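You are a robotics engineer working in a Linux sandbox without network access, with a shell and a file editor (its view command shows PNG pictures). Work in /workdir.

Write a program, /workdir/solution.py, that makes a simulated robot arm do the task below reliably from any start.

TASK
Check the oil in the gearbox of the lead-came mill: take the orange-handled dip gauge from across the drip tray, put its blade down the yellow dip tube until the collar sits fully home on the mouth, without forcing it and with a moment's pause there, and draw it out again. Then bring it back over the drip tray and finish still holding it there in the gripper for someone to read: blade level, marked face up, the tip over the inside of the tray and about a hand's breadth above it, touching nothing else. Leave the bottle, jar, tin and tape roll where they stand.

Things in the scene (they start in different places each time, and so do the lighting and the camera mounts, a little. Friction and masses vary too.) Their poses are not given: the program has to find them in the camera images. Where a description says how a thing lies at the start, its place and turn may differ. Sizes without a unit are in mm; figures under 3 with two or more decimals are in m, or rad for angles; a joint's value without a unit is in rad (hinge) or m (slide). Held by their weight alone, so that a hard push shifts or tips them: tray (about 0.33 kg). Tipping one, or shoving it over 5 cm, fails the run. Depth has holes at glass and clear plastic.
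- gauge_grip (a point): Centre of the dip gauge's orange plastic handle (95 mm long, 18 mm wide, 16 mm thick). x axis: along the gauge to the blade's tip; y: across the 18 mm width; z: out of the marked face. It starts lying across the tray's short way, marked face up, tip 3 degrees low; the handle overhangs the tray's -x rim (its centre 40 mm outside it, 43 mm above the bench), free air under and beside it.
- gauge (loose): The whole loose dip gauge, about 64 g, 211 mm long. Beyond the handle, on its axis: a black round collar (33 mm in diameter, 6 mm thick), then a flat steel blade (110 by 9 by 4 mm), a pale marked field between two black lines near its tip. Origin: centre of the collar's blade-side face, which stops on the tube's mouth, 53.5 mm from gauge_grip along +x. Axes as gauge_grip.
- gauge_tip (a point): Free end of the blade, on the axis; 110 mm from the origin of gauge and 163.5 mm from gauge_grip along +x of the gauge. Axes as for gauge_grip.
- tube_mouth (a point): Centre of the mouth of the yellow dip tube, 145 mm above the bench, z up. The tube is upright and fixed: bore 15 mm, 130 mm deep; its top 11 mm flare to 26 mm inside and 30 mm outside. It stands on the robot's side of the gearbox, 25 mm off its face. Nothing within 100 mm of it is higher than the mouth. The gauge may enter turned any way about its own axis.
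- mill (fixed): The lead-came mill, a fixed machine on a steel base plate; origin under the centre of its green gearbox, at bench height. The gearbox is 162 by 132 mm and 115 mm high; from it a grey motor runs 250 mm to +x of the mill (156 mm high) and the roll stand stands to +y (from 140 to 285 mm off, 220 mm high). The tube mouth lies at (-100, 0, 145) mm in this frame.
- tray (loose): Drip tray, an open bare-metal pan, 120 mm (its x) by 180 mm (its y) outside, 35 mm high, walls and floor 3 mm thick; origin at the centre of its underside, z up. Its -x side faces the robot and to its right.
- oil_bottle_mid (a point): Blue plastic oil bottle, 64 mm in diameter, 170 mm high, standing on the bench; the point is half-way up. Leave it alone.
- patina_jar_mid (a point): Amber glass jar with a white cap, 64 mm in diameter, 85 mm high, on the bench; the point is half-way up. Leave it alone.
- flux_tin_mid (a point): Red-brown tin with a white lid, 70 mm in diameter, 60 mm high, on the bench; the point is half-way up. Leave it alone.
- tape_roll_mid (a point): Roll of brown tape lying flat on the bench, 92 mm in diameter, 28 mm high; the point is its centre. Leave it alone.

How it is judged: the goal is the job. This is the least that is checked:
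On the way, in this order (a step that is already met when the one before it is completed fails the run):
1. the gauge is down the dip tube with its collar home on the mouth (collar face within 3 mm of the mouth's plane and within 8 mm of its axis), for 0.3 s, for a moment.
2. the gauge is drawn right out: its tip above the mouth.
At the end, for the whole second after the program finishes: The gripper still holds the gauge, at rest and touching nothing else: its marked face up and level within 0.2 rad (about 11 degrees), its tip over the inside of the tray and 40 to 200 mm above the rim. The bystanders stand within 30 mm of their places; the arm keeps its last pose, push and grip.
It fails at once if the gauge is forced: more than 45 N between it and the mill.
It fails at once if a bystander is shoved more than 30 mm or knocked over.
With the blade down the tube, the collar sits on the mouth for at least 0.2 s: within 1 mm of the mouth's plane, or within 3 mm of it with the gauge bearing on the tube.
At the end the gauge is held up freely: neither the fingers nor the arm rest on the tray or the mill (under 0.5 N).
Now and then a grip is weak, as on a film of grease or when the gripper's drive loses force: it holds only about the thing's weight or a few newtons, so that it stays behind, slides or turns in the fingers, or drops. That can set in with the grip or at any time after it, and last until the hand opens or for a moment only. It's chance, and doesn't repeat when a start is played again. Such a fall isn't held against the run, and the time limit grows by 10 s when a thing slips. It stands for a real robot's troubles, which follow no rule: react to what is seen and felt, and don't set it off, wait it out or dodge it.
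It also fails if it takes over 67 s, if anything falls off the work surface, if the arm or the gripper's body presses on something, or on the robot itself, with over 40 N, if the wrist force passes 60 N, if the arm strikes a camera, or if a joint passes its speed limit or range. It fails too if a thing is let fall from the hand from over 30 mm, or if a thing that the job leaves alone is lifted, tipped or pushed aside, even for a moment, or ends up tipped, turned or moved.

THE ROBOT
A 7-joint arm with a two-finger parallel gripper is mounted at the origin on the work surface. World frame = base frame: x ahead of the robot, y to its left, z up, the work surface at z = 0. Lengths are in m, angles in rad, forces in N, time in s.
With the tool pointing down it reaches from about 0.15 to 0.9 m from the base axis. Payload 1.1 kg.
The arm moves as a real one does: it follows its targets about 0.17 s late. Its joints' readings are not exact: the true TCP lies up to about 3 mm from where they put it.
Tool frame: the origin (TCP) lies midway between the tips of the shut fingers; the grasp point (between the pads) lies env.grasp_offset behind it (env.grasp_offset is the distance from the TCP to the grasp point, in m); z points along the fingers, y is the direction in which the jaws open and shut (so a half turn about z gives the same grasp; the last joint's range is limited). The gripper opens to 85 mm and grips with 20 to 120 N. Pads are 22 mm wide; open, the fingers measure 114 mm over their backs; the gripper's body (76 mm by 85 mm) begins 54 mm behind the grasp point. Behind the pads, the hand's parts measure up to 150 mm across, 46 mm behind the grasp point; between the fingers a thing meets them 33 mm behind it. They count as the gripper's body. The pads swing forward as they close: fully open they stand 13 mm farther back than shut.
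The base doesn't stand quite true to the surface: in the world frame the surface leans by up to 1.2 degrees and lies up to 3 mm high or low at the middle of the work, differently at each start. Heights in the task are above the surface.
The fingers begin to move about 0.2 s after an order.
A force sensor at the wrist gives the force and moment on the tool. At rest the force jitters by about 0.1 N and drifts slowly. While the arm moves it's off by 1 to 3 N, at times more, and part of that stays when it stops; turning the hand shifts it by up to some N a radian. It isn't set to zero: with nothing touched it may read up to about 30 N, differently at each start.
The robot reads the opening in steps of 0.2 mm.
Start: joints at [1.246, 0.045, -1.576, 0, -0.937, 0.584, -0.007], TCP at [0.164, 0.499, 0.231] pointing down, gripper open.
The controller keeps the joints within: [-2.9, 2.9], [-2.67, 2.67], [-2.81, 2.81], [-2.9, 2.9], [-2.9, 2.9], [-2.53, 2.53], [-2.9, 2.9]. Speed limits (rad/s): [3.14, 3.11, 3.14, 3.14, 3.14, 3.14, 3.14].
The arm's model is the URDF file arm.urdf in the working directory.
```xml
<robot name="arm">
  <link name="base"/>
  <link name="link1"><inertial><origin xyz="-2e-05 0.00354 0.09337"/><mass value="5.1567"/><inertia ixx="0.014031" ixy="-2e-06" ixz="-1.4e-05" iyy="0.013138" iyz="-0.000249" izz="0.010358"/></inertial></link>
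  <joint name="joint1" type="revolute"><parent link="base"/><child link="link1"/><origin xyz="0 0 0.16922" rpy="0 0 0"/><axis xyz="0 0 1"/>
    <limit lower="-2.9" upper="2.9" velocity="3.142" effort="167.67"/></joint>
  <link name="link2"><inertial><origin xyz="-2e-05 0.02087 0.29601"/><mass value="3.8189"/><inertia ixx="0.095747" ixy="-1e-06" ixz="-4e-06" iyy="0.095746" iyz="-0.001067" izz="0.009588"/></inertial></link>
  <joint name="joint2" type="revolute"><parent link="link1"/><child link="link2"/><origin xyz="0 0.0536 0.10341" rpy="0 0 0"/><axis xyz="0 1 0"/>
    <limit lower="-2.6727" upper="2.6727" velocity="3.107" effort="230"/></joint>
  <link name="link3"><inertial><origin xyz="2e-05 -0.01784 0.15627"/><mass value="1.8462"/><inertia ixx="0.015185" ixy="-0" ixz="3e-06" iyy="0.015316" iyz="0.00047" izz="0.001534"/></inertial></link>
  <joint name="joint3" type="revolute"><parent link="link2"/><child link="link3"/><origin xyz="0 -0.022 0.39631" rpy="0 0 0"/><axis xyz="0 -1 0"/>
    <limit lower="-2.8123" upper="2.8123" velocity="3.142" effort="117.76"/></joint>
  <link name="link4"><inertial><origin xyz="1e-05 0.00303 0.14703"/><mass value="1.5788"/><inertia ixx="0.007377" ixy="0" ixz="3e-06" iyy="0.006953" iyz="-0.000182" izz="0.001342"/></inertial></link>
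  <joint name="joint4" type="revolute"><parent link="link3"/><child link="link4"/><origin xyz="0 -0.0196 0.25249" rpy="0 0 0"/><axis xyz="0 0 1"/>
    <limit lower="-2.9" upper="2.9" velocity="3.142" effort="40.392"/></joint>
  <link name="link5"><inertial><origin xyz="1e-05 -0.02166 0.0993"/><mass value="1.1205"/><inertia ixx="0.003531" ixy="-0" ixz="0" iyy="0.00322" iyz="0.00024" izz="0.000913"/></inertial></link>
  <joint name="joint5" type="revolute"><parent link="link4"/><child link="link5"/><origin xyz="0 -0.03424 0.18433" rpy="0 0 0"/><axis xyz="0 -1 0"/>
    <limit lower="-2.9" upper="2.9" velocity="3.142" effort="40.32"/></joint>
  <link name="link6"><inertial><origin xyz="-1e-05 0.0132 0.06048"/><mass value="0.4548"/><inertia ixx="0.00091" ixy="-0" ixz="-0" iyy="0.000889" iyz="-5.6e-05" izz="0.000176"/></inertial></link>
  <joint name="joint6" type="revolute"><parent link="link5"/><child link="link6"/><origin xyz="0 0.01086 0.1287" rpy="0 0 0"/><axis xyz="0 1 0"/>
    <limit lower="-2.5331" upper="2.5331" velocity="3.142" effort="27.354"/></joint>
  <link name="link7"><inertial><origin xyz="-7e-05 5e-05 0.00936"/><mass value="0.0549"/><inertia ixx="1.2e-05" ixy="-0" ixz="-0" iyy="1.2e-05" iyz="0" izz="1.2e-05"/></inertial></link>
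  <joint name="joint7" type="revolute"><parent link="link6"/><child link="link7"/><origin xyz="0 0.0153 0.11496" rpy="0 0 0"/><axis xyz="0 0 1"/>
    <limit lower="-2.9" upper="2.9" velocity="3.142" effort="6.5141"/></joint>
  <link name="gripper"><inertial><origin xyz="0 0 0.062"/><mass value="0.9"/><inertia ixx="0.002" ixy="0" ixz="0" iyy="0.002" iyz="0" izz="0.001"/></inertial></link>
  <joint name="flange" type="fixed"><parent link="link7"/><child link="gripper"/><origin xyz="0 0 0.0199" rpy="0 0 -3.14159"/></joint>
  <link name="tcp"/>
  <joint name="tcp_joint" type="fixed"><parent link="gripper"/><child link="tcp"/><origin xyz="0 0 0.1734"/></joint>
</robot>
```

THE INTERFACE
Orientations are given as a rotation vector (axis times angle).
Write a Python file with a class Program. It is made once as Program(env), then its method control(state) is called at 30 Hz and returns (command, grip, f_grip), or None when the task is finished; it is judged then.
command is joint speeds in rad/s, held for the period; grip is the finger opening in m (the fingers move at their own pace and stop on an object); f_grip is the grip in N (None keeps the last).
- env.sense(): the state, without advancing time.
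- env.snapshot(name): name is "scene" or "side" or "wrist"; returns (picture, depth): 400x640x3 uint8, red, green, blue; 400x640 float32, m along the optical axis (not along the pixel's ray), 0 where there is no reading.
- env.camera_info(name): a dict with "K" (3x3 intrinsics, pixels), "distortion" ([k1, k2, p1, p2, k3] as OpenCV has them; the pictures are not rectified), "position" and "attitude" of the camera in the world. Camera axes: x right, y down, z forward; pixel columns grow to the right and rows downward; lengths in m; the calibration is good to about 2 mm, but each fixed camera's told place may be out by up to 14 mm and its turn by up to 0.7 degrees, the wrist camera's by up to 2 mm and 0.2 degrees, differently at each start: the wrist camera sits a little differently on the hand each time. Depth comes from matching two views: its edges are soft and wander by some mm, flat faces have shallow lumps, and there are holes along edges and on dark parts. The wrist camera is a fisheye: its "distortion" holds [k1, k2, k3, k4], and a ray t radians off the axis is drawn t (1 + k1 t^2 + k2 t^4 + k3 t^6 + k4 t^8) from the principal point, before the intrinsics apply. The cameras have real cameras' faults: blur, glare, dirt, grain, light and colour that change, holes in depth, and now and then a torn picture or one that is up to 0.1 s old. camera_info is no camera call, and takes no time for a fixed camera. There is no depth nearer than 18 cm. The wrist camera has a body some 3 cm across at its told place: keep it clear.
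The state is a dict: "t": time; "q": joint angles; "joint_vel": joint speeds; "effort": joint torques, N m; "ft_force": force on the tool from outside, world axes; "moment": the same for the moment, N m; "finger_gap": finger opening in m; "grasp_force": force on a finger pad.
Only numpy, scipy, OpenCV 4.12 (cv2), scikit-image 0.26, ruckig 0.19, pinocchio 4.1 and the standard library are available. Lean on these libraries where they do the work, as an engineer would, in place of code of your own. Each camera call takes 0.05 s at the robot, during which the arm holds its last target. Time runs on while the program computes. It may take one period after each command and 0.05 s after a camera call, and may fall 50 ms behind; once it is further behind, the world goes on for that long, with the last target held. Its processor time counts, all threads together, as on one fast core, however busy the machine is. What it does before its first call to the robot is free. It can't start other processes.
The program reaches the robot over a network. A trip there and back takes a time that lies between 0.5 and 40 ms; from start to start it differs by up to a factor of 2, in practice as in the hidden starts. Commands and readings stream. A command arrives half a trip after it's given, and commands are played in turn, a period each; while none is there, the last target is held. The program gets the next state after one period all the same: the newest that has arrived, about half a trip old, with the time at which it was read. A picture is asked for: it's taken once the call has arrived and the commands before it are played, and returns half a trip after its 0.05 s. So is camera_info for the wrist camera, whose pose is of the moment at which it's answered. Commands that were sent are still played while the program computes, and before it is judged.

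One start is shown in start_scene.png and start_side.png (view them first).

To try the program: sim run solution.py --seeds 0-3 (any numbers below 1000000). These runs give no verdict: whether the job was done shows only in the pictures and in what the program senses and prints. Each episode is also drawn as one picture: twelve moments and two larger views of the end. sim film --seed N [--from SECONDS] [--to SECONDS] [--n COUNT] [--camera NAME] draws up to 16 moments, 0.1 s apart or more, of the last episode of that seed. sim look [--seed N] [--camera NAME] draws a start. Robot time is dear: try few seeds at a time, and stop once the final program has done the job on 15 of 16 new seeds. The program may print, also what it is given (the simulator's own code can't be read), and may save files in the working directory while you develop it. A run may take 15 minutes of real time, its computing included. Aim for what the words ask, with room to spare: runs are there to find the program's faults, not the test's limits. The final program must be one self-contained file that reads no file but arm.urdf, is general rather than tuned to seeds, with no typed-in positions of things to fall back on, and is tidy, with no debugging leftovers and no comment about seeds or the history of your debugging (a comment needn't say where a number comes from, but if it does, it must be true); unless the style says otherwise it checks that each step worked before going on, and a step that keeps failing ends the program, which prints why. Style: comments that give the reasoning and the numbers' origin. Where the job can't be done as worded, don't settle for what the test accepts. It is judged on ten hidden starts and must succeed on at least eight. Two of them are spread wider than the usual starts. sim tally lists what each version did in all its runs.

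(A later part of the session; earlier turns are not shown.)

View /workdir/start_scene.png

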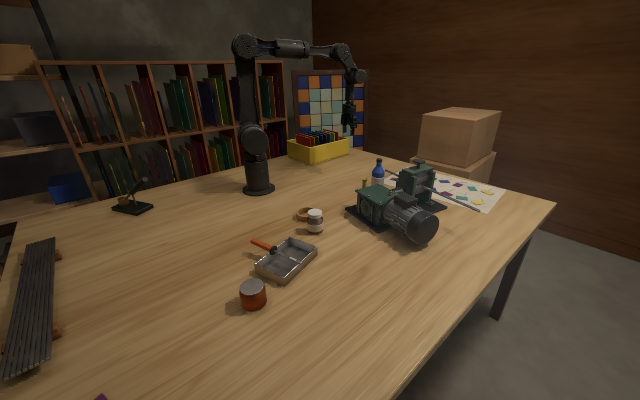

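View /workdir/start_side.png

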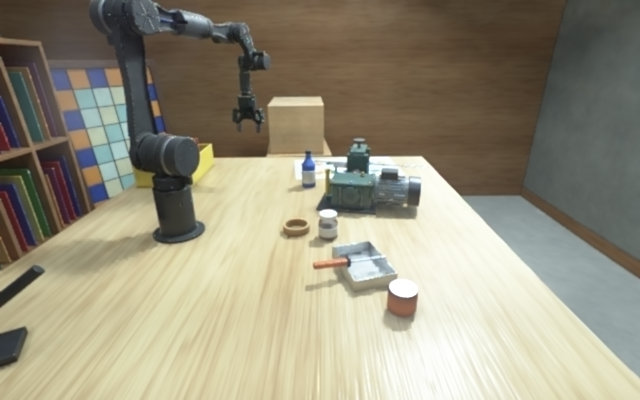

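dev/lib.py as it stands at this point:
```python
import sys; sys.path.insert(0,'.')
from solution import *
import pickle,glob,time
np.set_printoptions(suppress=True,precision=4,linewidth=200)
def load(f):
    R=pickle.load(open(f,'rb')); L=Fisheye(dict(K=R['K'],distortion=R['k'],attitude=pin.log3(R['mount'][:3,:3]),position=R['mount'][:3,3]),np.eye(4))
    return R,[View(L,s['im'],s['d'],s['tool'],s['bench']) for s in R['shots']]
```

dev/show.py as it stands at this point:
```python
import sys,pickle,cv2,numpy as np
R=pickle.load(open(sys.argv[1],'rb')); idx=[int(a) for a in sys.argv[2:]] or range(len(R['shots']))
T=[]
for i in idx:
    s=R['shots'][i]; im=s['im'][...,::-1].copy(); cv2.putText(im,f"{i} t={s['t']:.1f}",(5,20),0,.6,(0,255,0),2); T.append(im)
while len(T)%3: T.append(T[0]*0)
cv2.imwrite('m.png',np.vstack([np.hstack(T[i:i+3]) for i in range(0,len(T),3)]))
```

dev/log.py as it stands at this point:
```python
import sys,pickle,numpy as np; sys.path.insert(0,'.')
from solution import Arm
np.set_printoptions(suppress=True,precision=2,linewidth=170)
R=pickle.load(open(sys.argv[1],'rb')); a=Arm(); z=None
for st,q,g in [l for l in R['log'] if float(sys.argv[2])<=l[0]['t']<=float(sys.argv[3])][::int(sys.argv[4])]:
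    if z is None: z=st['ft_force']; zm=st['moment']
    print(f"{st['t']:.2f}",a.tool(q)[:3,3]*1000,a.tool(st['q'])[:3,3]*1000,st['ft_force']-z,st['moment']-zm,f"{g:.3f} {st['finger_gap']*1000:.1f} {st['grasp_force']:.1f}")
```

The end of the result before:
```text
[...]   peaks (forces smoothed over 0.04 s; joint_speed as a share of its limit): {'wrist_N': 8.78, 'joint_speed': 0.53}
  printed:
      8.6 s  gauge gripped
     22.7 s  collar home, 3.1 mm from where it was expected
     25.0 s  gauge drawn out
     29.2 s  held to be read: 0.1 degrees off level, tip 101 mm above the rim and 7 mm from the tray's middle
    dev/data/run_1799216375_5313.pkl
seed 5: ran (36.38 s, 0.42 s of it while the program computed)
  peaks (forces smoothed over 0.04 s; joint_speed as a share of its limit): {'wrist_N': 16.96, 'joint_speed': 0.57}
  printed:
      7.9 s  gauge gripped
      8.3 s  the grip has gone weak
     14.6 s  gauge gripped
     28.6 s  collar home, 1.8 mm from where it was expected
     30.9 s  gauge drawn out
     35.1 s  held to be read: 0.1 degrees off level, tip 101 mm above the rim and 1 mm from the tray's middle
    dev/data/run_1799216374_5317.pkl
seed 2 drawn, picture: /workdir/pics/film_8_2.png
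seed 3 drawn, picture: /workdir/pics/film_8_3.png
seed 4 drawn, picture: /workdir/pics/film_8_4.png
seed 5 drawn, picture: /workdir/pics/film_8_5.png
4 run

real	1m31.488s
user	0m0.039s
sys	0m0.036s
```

```bash
cd /workdir; cat > dev/stats.py <<'E'
from lib import *
for f in sys.argv[1:]:
  R,V=load(f); print(f)
  for i,(s,v) in enumerate(zip(R['shots'],V)):
    o=f"{i} {s['t']:.1f} "
    if s['held'] is None:
        g=find_gauge(v); o+='gauge '+('None' if g is None else f"{(g[:3,3]*1000).round(1)} h{(v.bench@[*on_axis(g,HANDLE_X),1])*1000:.1f} x{g[:3,0].round(3)} z{g[:3,2].round(2)} mark {mark_contrast(v,frame(g[:3,0],[0,0,1],g[:3,3])):.2f}")
    else:
        h=gauge_in_hand(v,.0187,s['gap']<.0157); o+='held '+('None' if h is None else f"{np.degrees(np.arctan2(h[0,0],h[2,0])):.1f} {(h[:3,3]*1000).round(1)} mark {mark_contrast(v,v.tool@h):.2f} gap {s['gap']*1000:.1f}")
    m=find_mouth(v) if s['mouth'] is None else fit_mouth(v,s['mouth'])
    if m is not None: o+=f" mouth {(m*1000).round(1)} h{(v.bench@[*m,1])*1000:.1f}"
    print('  ',o)
E
python dev/stats.py dev/data/run_17992163*; python dev/show.py dev/data/run_1799216374_5309.pkl 0 1 2 3 4 5 6 7 8
```

View /workdir/m.png

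```text
dev/data/run_1799216374_5309.pkl
   0 2.6 gauge [ 535.7 -234.8   37.4] h43.9 x[ 0.971  0.232 -0.054] z[ 0.24 -0.97  0.07] mark 0.42
   1 2.9 gauge [ 535.8 -234.5   37.4] h43.7 x[ 0.971  0.232 -0.051] z[ 0.23 -0.97  0.01] mark 0.45
   2 3.2 gauge [ 536.6 -234.2   37.5] h43.8 x[ 0.972  0.23  -0.052] z[ 0.23 -0.97  0.03] mark 0.42
   3 4.7 gauge [ 537.3 -235.1   38.3] h43.6 x[ 0.973  0.227 -0.045] z[ 0.23 -0.97  0.02] mark 0.40
   4 4.9 gauge [ 538.3 -235.    38.2] h43.6 x[ 0.973  0.224 -0.047] z[ 0.22 -0.97 -0.03] mark 0.35
   5 5.1 gauge [ 537.1 -234.9   38. ] h43.6 x[ 0.973  0.226 -0.049] z[ 0.22 -0.97 -0.04] mark 0.29
   6 7.0 gauge None mouth [567.2 116.3 146.4] h144.1
   7 7.1 gauge [-223.4  532.2   75.3] h99.2 x[-0.798  0.023 -0.602] z[ 0.04 -0.99 -0.1 ] mark -0.00 mouth [567.2 116.4 145.7] h143.3
   8 8.3 gauge [-126.8  796.4  119.2] h98.1 x[ 0.988 -0.014  0.152] z[-0.01 -1.   -0.01] mark 0.01 mouth [566.2 115.  146.7] h144.3
   9 12.1 gauge None
   10 12.2 gauge None
   11 12.5 gauge None
   12 12.8 gauge None
   13 15.6 gauge [565.7 112.3  42.6] h94.9 x[ 0.032  0.003 -0.999] z[0.49 0.87 0.02] mark -0.03
   14 19.6 gauge [ 534.5 -235.6   34.7] h43.7 x[ 0.974  0.223 -0.048] z[0.04 0.02 1.  ] mark 0.01 mouth [565.  115.1 144.1] h144.2
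   15 23.2 gauge [ 536.6 -237.8   39.2] h44.7 x[ 0.973  0.229 -0.041] z[ 0.05 -0.01  1.  ] mark 0.59 mouth [567.7 112.1 148.7] h145.4
   16 27.1 held 49.9 [38.8  0.  15.9] mark 0.58 gap 16.7
   17 30.0 held 50.0 [39.2  0.1 16. ] mark 0.56 gap 16.7 mouth [565.2 117.1 145.6] h143.2
   18 31.0 held 49.9 [37.1  0.  14.3] mark 0.63 gap 16.7 mouth [565.2 116.8 145.2] h142.8
   19 31.7 held 49.7 [36.9 -0.1 13.7] mark 0.60 gap 16.7 mouth [565.1 116.8 145.3] h142.9
   20 42.1 held 49.7 [37.3 -0.  13.9] mark 0.61 gap 16.7 mouth [565.2 116.9 145.5] h143.2
   21 45.4 held 50.2 [37.3  0.1 14.9] mark 0.53 gap 16.7 mouth [567.7 110.8 148.3] h146.1
   22 45.9 held 50.1 [36.2  0.1 14. ] mark 0.52 gap 16.7 mouth [567.5 110.3 148. ] h145.7
dev/data/run_1799216374_5317.pkl
   0 2.5 gauge [ 450.5 -283.1   34.7] h44.8 x[ 0.973  0.226 -0.048] z[ 0.05 -0.02  1.  ] mark 0.50 mouth [516.3 108.3 145.2] h143.8
   1 5.2 gauge [ 451.6 -284.3   37.7] h44.9 x[ 0.974  0.221 -0.043] z[ 0.05 -0.03  1.  ] mark 0.74 mouth [517.2 106.3 148.7] h145.0
   2 12.0 gauge [ 454.3 -286.2   37.4] h44.8 x[ 0.976  0.214 -0.045] z[0.04 0.04 1.  ] mark 0.46 mouth [518.  106.6 147.9] h144.3
   3 15.9 held 50.2 [37.7  0.6 14.3] mark 0.68 gap 16.7
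   4 19.3 held 49.7 [38.4  0.6 13.9] mark 0.65 gap 16.7 mouth [512.7 110.2 142.2] h140.8
   5 20.4 held 49.9 [38.4  0.4 14.3] mark 0.65 gap 16.7 mouth [512.6 110.3 142.7] h141.3
   6 30.9 held 49.9 [38.1  0.5 13.9] mark 0.62 gap 16.7 mouth [512.6 110.1 142.7] h141.2
   7 34.5 held 50.1 [38.1  0.6 14.3] mark 0.69 gap 16.7 mouth [517.6 105.5 150.6] h149.2
   8 35.1 held 50.0 [38.1  0.5 14.2] mark 0.64 gap 16.7 mouth [519.  106.7 149. ] h147.7
dev/data/run_1799216375_5310.pkl
   0 2.6 gauge [ 526.  -251.4   38.2] h43.7 x[ 0.955  0.295 -0.034] z[ 0.3  -0.95  0.04] mark 0.45 mouth [601.2  95.4 147.1] h143.8
   1 5.1 gauge [ 526.4 -255.9   40.9] h44.6 x[ 0.959  0.281 -0.027] z[ 0.03 -0.01  1.  ] mark 0.52 mouth [602.2  90.  150.5] h146.6
   2 9.1 held 49.9 [30.6  0.1 22.8] mark 0.52 gap 17.5 mouth [602.9  90.1 148.2] h144.9
   3 12.2 held 50.1 [30.7  0.1 22.3] mark 0.53 gap 17.5 mouth [597.7  95.8 143.9] h140.7
   4 13.2 held 49.9 [30.5  0.2 21.8] mark 0.50 gap 17.5 mouth [597.9  95.  144.2] h140.9
   5 23.8 held 50.1 [31.2  0.3 22.6] mark 0.50 gap 17.5 mouth [597.9  95.2 144. ] h140.7
   6 27.0 held 49.6 [30.4  0.1 22.5] mark 0.54 gap 17.5 mouth [602.5  90.8 148.8] h145.5
   7 27.5 held 49.6 [30.2 -0.  22.4] mark 0.55 gap 17.5 mouth [602.7  91.4 148.2] h144.9
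dev/data/run_1799216375_5313.pkl
   0 2.6 gauge [ 532.9 -361.3   41.1] h44.0 x[ 0.949  0.305 -0.072] z[-0.31  0.95 -0.07] mark 0.37 mouth [579.9 258.5 146.8] h145.9
   1 5.9 gauge [ 532.5 -363.3   45.6] h44.8 x[ 0.953  0.298 -0.061] z[0.06 0.02 1.  ] mark 0.41
   2 9.8 held 50.2 [34.6  0.1 17.9] mark 0.71 gap 16.5
   3 13.5 held 50.1 [35.   0.3 17.9] mark 0.44 gap 16.5 mouth [577.4 255.6 142.1] h141.2
   4 14.6 held 50.2 [34.6  0.2 17.6] mark 0.40 gap 16.5 mouth [577.6 255.3 142.1] h141.2
   5 25.0 held 50.2 [35.2  0.2 18.1] mark 0.42 gap 16.5 mouth [577.6 255.3 142.1] h141.2
   6 28.7 held 50.3 [34.6  0.1 18.1] mark 0.70 gap 16.5
   7 29.2 held 50.2 [35.4  0.2 18.4] mark 0.70 gap 16.5 mouth [581.7 256.3 149.2] h148.4
```

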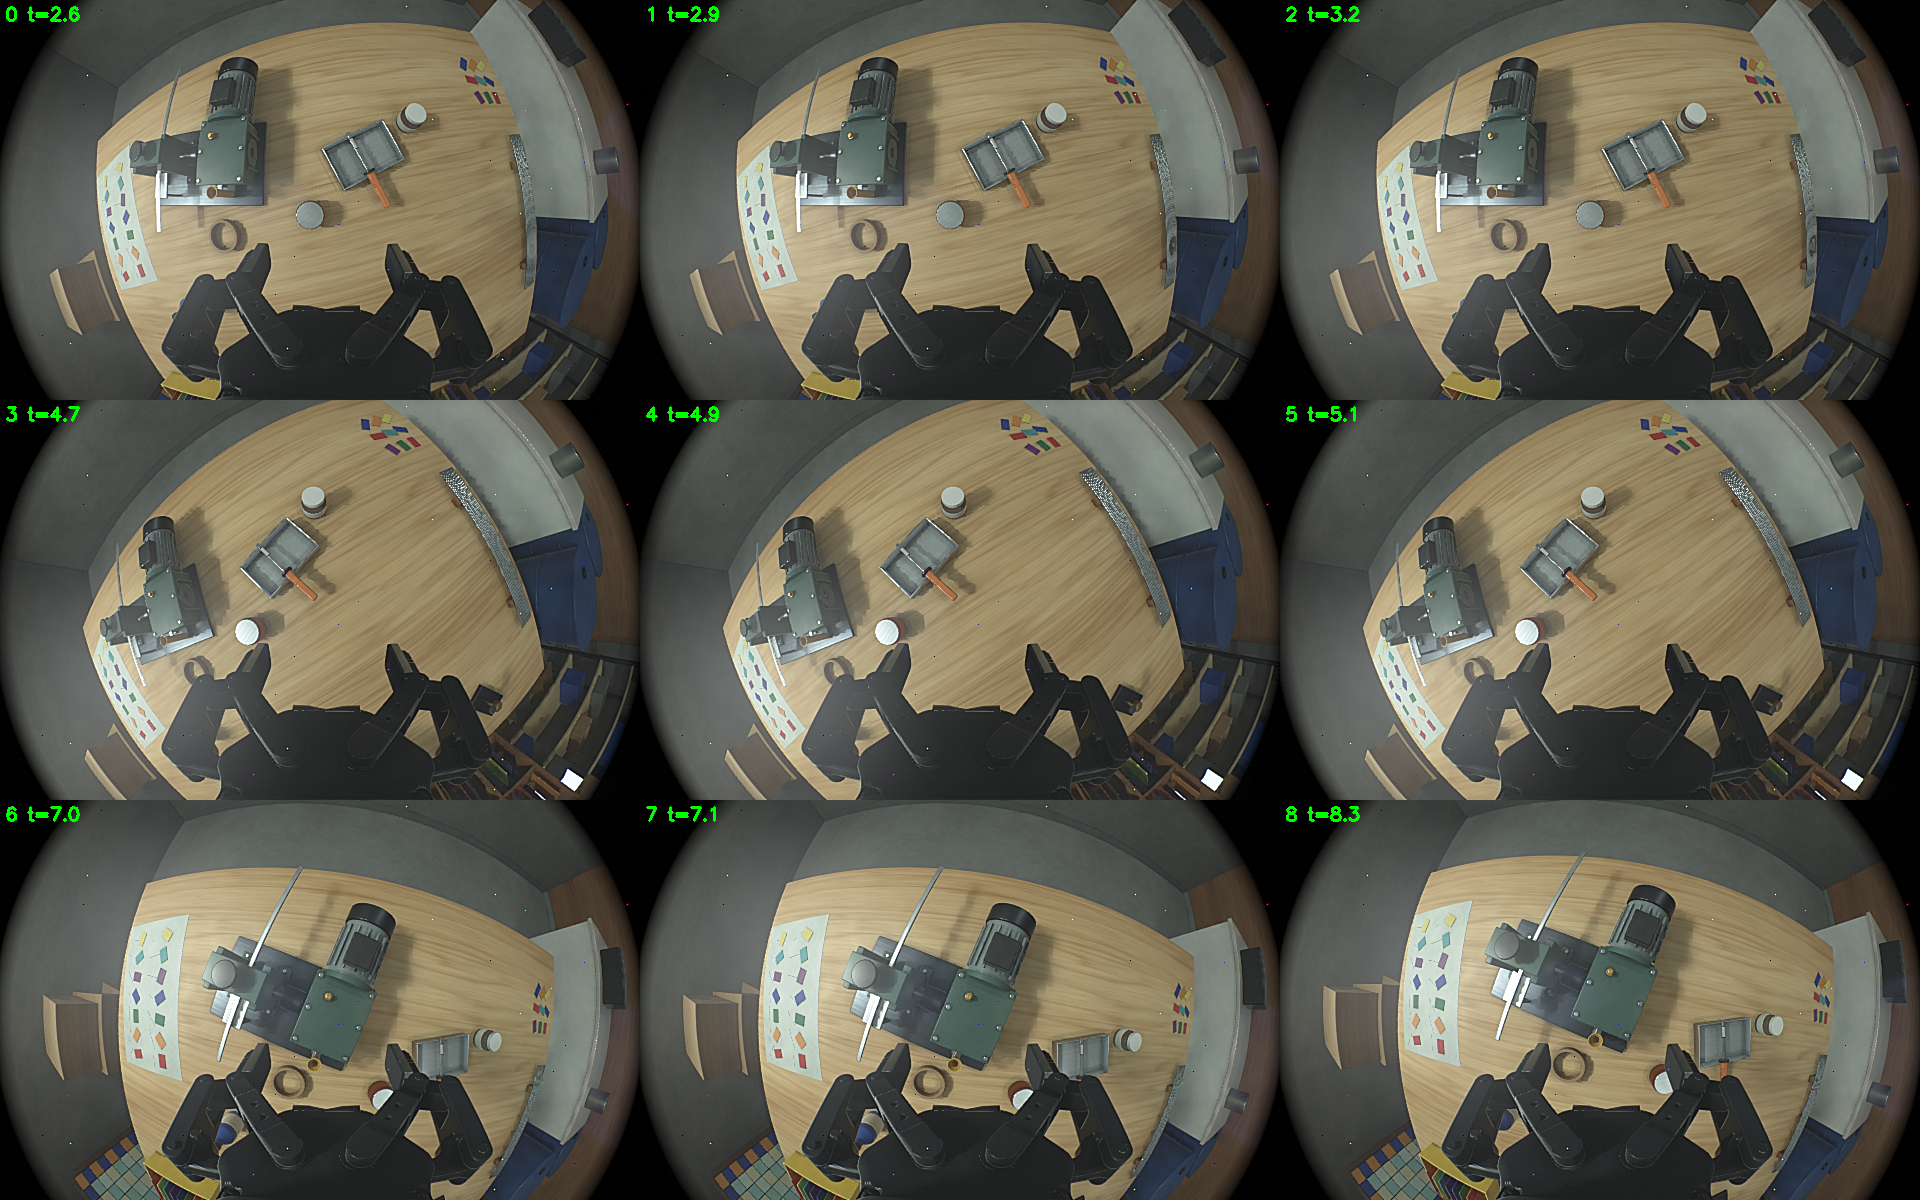

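```bash
cd /workdir; cat > dev/t2.py <<'E'
from lib import *
T=[]
for f,i in (('dev/data/run_1799216374_5309.pkl',19),('dev/data/run_1799216374_5317.pkl',5),('dev/data/run_1799216375_5310.pkl',4),('dev/data/run_1799216375_5313.pkl',4)):
    R,V=load(f); v=V[i]; m=fit_mouth(v,R['shots'][i]['mouth']); up=v.bench[:3]
    F=frame(np.cross(np.cross(up,v.camera[:3,3]-m),up),up,m)
    p=to_local(F,v.points[v.valid]); p=p[(np.hypot(p[:,0],p[:,1])<.025)&(abs(p[:,2]+.015)<.03)]*1000
    a=np.full((450,450,3),255,'u1'); b=a.copy()
    for q in p:
        r=np.hypot(*q[:2])*np.sign(q[0]); cv2.circle(a,(int(225+r*9),int(90-q[2]*9)),1,(0,0,0) if abs(q[1])<7 else (255,150,0),-1)
    for k in (1,-1): cv2.polylines(a,[np.int32(np.c_[225+k*TUBE_SECTION[:,0]*9000,90-TUBE_SECTION[:,1]*9000])],False,(0,0,255))
    x,y=np.meshgrid(np.arange(-225,225)/9000,np.arange(-225,225)/9000)
    uv=v.lens.pixels(to_local(v.camera,to_world(F,np.c_[x.ravel(),y.ravel(),0*x.ravel()]))).astype('f4').reshape(450,450,2)
    b=cv2.remap(v.picture,uv[...,0],uv[...,1],cv2.INTER_CUBIC)[...,::-1].copy(); cv2.circle(b,(225,225),135,(0,0,255)); cv2.circle(b,(225,225),117,(0,0,255))
    T.append(np.vstack([a,b]))
    g=v.height[v.valid&(abs(v.height-.115)<.008)&(np.linalg.norm(v.points-m,axis=2)<.09)]; print('gearbox',np.median(g),'mouth',v.bench@[*m,1])
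cv2.imwrite('m.png',np.hstack(T))
E
python dev/t2.py; python dev/log.py dev/data/run_1799216374_5317.pkl 7.4 11 3;python dev/log.py dev/data/run_1799216374_5317.pkl 21 29.5 8
```

View /workdir/m.png

```text
gearbox 0.11277789 mouth 0.14289023242400808
gearbox 0.110429 mouth 0.1412922198887145
gearbox 0.109852664 mouth 0.14092198495718622
gearbox 0.11077425 mouth 0.14122308141988446
7.41 [ 410.51 -293.34   25.16] [ 410.65 -293.83   25.68] [0. 0. 0.] [0. 0. 0.] 0.000 33.0 0.0
7.51 [ 410.51 -293.34   25.16] [ 410.63 -293.82   25.6 ] [ 0.12 -0.25  0.17] [ 0.02 -0.    0.1 ] 0.000 18.0 4.1
7.61 [ 410.51 -293.34   25.16] [ 410.79 -293.83   25.71] [-0.3   0.15  1.49] [ 0.07 -0.13  0.03] 0.000 16.7 78.1
7.71 [ 410.51 -293.34   25.16] [ 410.78 -293.82   25.7 ] [-0.41  0.12  1.39] [ 0.07 -0.14  0.02] 0.000 16.7 78.1
7.81 [ 410.51 -293.34   25.16] [ 410.79 -293.83   25.72] [-0.32  0.21  1.57] [ 0.07 -0.13  0.02] 0.000 16.7 78.1
7.91 [ 410.51 -293.35   25.52] [ 410.78 -293.81   25.69] [-0.36  0.09  1.42] [ 0.06 -0.13  0.02] 0.000 16.7 78.1
8.01 [ 410.51 -293.45   29.74] [ 410.8  -293.84   25.72] [-0.25 -0.01  1.06] [ 0.01 -0.07 -0.02] 0.000 16.7 78.0
8.11 [ 410.52 -293.64   38.24] [ 410.84 -293.75   25.69] [ 0.22  0.35 -0.17] [0.04 0.01 0.02] 0.000 18.0 4.9
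8.21 [ 410.52 -293.78   44.78] [ 410.29 -293.59   28.22] [-0.02  0.04 -0.84] [-0.02  0.05 -0.02] 0.000 18.0 3.5
8.31 [ 410.52 -293.82   46.54] [ 409.97 -292.99   35.63] [ 0.21  0.71 -0.36] [0.01 0.08 0.  ] 0.000 16.3 80.5
8.41 [ 410.52 -293.82   46.54] [ 410.66 -294.46   42.97] [ 0.34  0.43 -0.61] [-0.    0.03 -0.02] 0.000 16.3 80.6
8.51 [ 410.52 -293.82   46.54] [ 410.96 -294.94   46.12] [ 0.13  0.22 -0.21] [ 0.    0.04 -0.01] 0.000 16.3 80.6
8.61 [ 410.52 -293.82   46.54] [ 410.8  -294.5    46.59] [ 0.28  0.39 -0.28] [ 0.    0.06 -0.01] 0.000 16.3 80.6
8.71 [ 410.52 -293.82   46.54] [ 410.73 -294.21   46.62] [ 0.35  0.18 -0.34] [-0.    0.07 -0.01] 0.000 16.3 80.6
8.81 [ 410.52 -293.81   45.98] [ 410.73 -294.18   46.69] [ 0.19  0.26 -0.26] [-0.    0.07 -0.01] 0.000 16.3 80.6
8.91 [ 410.52 -293.74   43.08] [ 410.74 -294.26   46.73] [ 0.04  0.1  -0.35] [-0.01  0.07 -0.01] 0.000 16.3 80.6
9.01 [ 410.52 -293.63   37.89] [ 410.73 -294.21   46.72] [ 0.03  0.12 -0.32] [-0.    0.07 -0.01] 0.000 16.3 80.6
9.11 [ 410.52 -293.5    32.  ] [ 410.76 -294.09   45.48] [-0.13  0.8   0.23] [ 0.01  0.05 -0.01] 0.000 16.3 80.6
9.21 [ 410.51 -293.39   27.41] [ 411.79 -295.77   41.55] [-0.03  0.   -0.1 ] [-0.02  0.05 -0.03] 0.000 16.3 80.6
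9.31 [ 410.51 -293.35   25.35] [ 411.7  -295.6    35.17] [ 0.1   0.18 -0.07] [-0.01  0.07 -0.01] 0.000 16.3 80.6
9.41 [ 411.07 -294.24   29.2 ] [ 411.94 -294.44   30.66] [-4.49 -0.54 18.95] [ 0.55 -2.02  0.02] 0.000 16.3 82.9
9.51 [ 411.33 -294.67   31.2 ] [ 413.26 -294.37   30.66] [-2.74 -0.35 16.69] [ 0.51 -1.81  0.04] 0.000 16.3 82.8
9.61 [ 411.33 -294.67   31.2 ] [ 413.27 -294.31   30.63] [-2.51  0.07 16.46] [ 0.54 -1.8   0.07] 0.000 16.3 82.8
9.71 [ 411.33 -294.67   31.2 ] [ 413.27 -294.34   30.8 ] [-1.25  1.68 12.23] [ 0.63 -1.41  0.23] 0.040 16.3 82.1
9.81 [ 411.33 -294.67   31.2 ] [ 413.22 -294.32   30.79] [-0.03  2.   11.78] [ 0.66 -1.55  0.22] 0.040 16.3 82.0
9.91 [ 411.33 -294.67   31.2 ] [ 413.1  -294.44   30.67] [ 0.38 -0.73  0.4 ] [-0.05 -0.02 -0.07] 0.040 18.6 0.0
10.01 [ 411.33 -294.67   31.2 ] [ 411.78 -294.12   29.74] [ 0.28 -0.17  0.64] [-0.   -0.03 -0.03] 0.040 33.4 0.0
10.11 [ 411.33 -294.67   31.2 ] [ 411.42 -294.14   29.69] [0.48 0.13 0.24] [ 0.01 -0.03 -0.02] 0.040 40.0 0.0
10.21 [ 411.33 -294.67   31.2 ] [ 411.38 -294.45   30.25] [0.26 0.09 0.18] [ 0.02 -0.02 -0.02] 0.040 40.0 0.0
10.31 [ 411.14 -294.72   31.46] [ 411.35 -294.72   30.72] [0.22 0.16 0.17] [ 0.   -0.02 -0.02] 0.040 40.0 0.0
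10.41 [ 408.83 -295.31   34.55] [ 411.29 -294.85   30.98] [0.2  0.2  0.19] [ 0.01 -0.01 -0.02] 0.040 40.0 0.0
10.51 [ 402.86 -296.83   42.54] [ 410.99 -294.9    31.85] [ 0.25  0.49 -0.17] [ 0.03 -0.02 -0.01] 0.040 40.0 0.0
10.61 [ 393.45 -299.22   55.14] [ 408.35 -295.02   35.67] [ 0.39  0.61 -0.51] [ 0.02 -0.01 -0.01] 0.040 40.0 0.0
10.71 [ 382.   -302.14   70.48] [ 402.02 -296.19   43.9 ] [ 0.24  0.7  -0.37] [ 0.01 -0.02 -0.01] 0.040 40.0 0.0
10.81 [ 370.5  -305.07   85.87] [ 392.85 -299.14   56.58] [ 1.04  0.76 -0.82] [ 0.01 -0.03 -0.02] 0.040 40.0 0.0
10.91 [ 360.97 -307.49   98.63] [ 382.1  -302.71   71.53] [-0.57  0.17  0.27] [-0.    0.   -0.01] 0.040 40.0 0.0
21.00 [512.06  92.07 324.74] [512.17  92.25 324.22] [0. 0. 0.] [0. 0. 0.] 0.000 16.7 78.0
21.27 [512.06  92.23 317.74] [512.19  92.23 324.19] [0.38 0.23 0.32] [-0.   -0.    0.01] 0.000 16.7 78.0
21.53 [512.06  92.4  309.74] [512.74  91.81 317.75] [-0.06  0.09 -0.15] [ 0.02 -0.03  0.01] 0.000 16.7 78.0
21.80 [512.05  92.58 301.76] [512.31  92.79 308.58] [0.47 0.44 0.17] [ 0.02 -0.01 -0.01] 0.000 16.7 78.0
22.07 [512.05  92.72 295.81] [512.15  93.39 300.68] [ 0.1   0.13 -0.26] [ 0.02 -0.01 -0.01] 0.000 16.7 78.0
22.33 [512.05  92.81 291.74] [512.17  93.45 295.38] [-0.06  0.51  0.05] [ 0.01 -0.01 -0.  ] 0.000 16.7 78.0
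22.60 [512.05  92.9  287.74] [512.28  93.06 291.29] [-0.09  0.1   0.12] [ 0.02 -0.   -0.02] 0.000 16.7 78.0
22.87 [512.05  92.98 283.74] [512.29  93.08 287.25] [ 0.    0.05 -0.16] [ 0.02 -0.01  0.01] 0.000 16.7 78.0
23.13 [512.05  93.07 279.74] [512.28  93.17 283.22] [-0.32  0.11 -0.23] [ 0.02 -0.01 -0.01] 0.000 16.7 78.0
23.40 [512.05  93.18 275.12] [512.31  93.3  279.2 ] [0.02 0.01 0.23] [ 0.   -0.   -0.01] 0.000 16.7 78.0
23.67 [512.04  93.34 267.92] [512.31  93.4  273.93] [-0.46  0.1  -0.59] [ 0.01  0.01 -0.  ] 0.000 16.7 78.0
23.93 [512.04  93.52 259.92] [512.32  93.56 266.33] [-0.42  0.27 -0.33] [ 0.03 -0.01 -0.01] 0.000 16.7 78.0
24.20 [512.04  93.7  251.92] [512.32  93.77 258.38] [-0.3   0.12 -0.11] [ 0.01 -0.   -0.01] 0.000 16.7 78.0
24.47 [512.03  93.87 243.92] [512.34  93.95 250.39] [ 0.18  0.37 -0.68] [ 0.02 -0.01 -0.01] 0.000 16.7 78.0
24.73 [512.03  94.05 235.92] [512.33  94.12 242.37] [ 0.08  0.16 -0.4 ] [ 0.03 -0.   -0.  ] 0.000 16.7 78.0
25.00 [512.03  94.23 227.93] [512.33  94.3  234.38] [-0.19  0.12 -0.07] [ 0.02 -0.01 -0.02] 0.000 16.7 78.0
25.27 [512.03  94.41 219.93] [512.34  94.49 226.38] [ 0.1   0.23 -0.01] [ 0.01 -0.   -0.  ] 0.000 16.7 78.0
25.53 [512.02  94.59 211.93] [512.33  94.66 218.36] [-0.17  0.23 -0.1 ] [ 0.   -0.01 -0.01] 0.000 16.7 78.0
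25.80 [512.02  94.77 203.93] [512.35  94.86 210.38] [ 0.08 -0.17 -0.28] [ 0.02 -0.01 -0.01] 0.000 16.7 78.0
26.07 [512.02  94.95 195.93] [512.36  95.05 202.38] [-0.37  0.03  0.28] [ 0.    0.   -0.01] 0.000 16.7 78.0
26.33 [512.02  95.1  189.04] [512.37  95.24 194.39] [ 0.22  0.22 -0.04] [ 0.   -0.01  0.01] 0.000 16.7 78.0
26.60 [512.02  95.16 186.23] [512.34  95.32 188.69] [ 0.11  0.31 -0.27] [ 0.01 -0.01 -0.01] 0.000 16.7 78.0
26.87 [512.02  95.19 184.87] [512.36  95.41 186.45] [ 0.07  0.4  -0.14] [ 0.01 -0.01 -0.02] 0.000 16.7 78.0
27.13 [512.02  95.22 183.54] [512.38  95.44 185.06] [0.34 0.09 0.01] [ 0.02 -0.01  0.  ] 0.000 16.7 78.0
27.40 [512.01  95.25 182.2 ] [512.35  95.47 183.69] [-0.05  0.14 -0.22] [ 0.01  0.   -0.02] 0.000 16.7 78.0
27.67 [512.01  95.27 181.23] [512.34  95.45 182.79] [-0.44  1.08  4.69] [-0.5   0.03 -0.06] 0.000 16.7 78.3
27.93 [512.01  95.27 181.39] [512.36  95.44 182.81] [-0.62  1.63  7.19] [-0.8   0.08 -0.08] 0.000 16.7 78.6
28.20 [512.01  95.27 181.63] [512.32  95.44 182.77] [-0.64  1.53  7.28] [-0.79  0.08 -0.09] 0.000 16.7 78.6
28.47 [512.01  95.26 181.87] [512.33  95.43 182.78] [-0.73  1.58  7.25] [-0.79  0.09 -0.08] 0.000 16.7 78.6
28.73 [512.02  95.24 182.97] [512.31  95.39 182.77] [-0.74  1.5   7.36] [-0.8   0.09 -0.09] 0.000 16.7 78.6
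29.00 [512.02  94.95 195.61] [512.37  95.44 182.77] [0.59 1.   6.65] [-0.81 -0.18  0.08] 0.000 16.7 78.8
29.27 [512.03  94.29 225.21] [510.85  94.91 198.35] [-0.19  0.66 -0.88] [ 0.05 -0.   -0.02] 0.000 16.7 78.3
```

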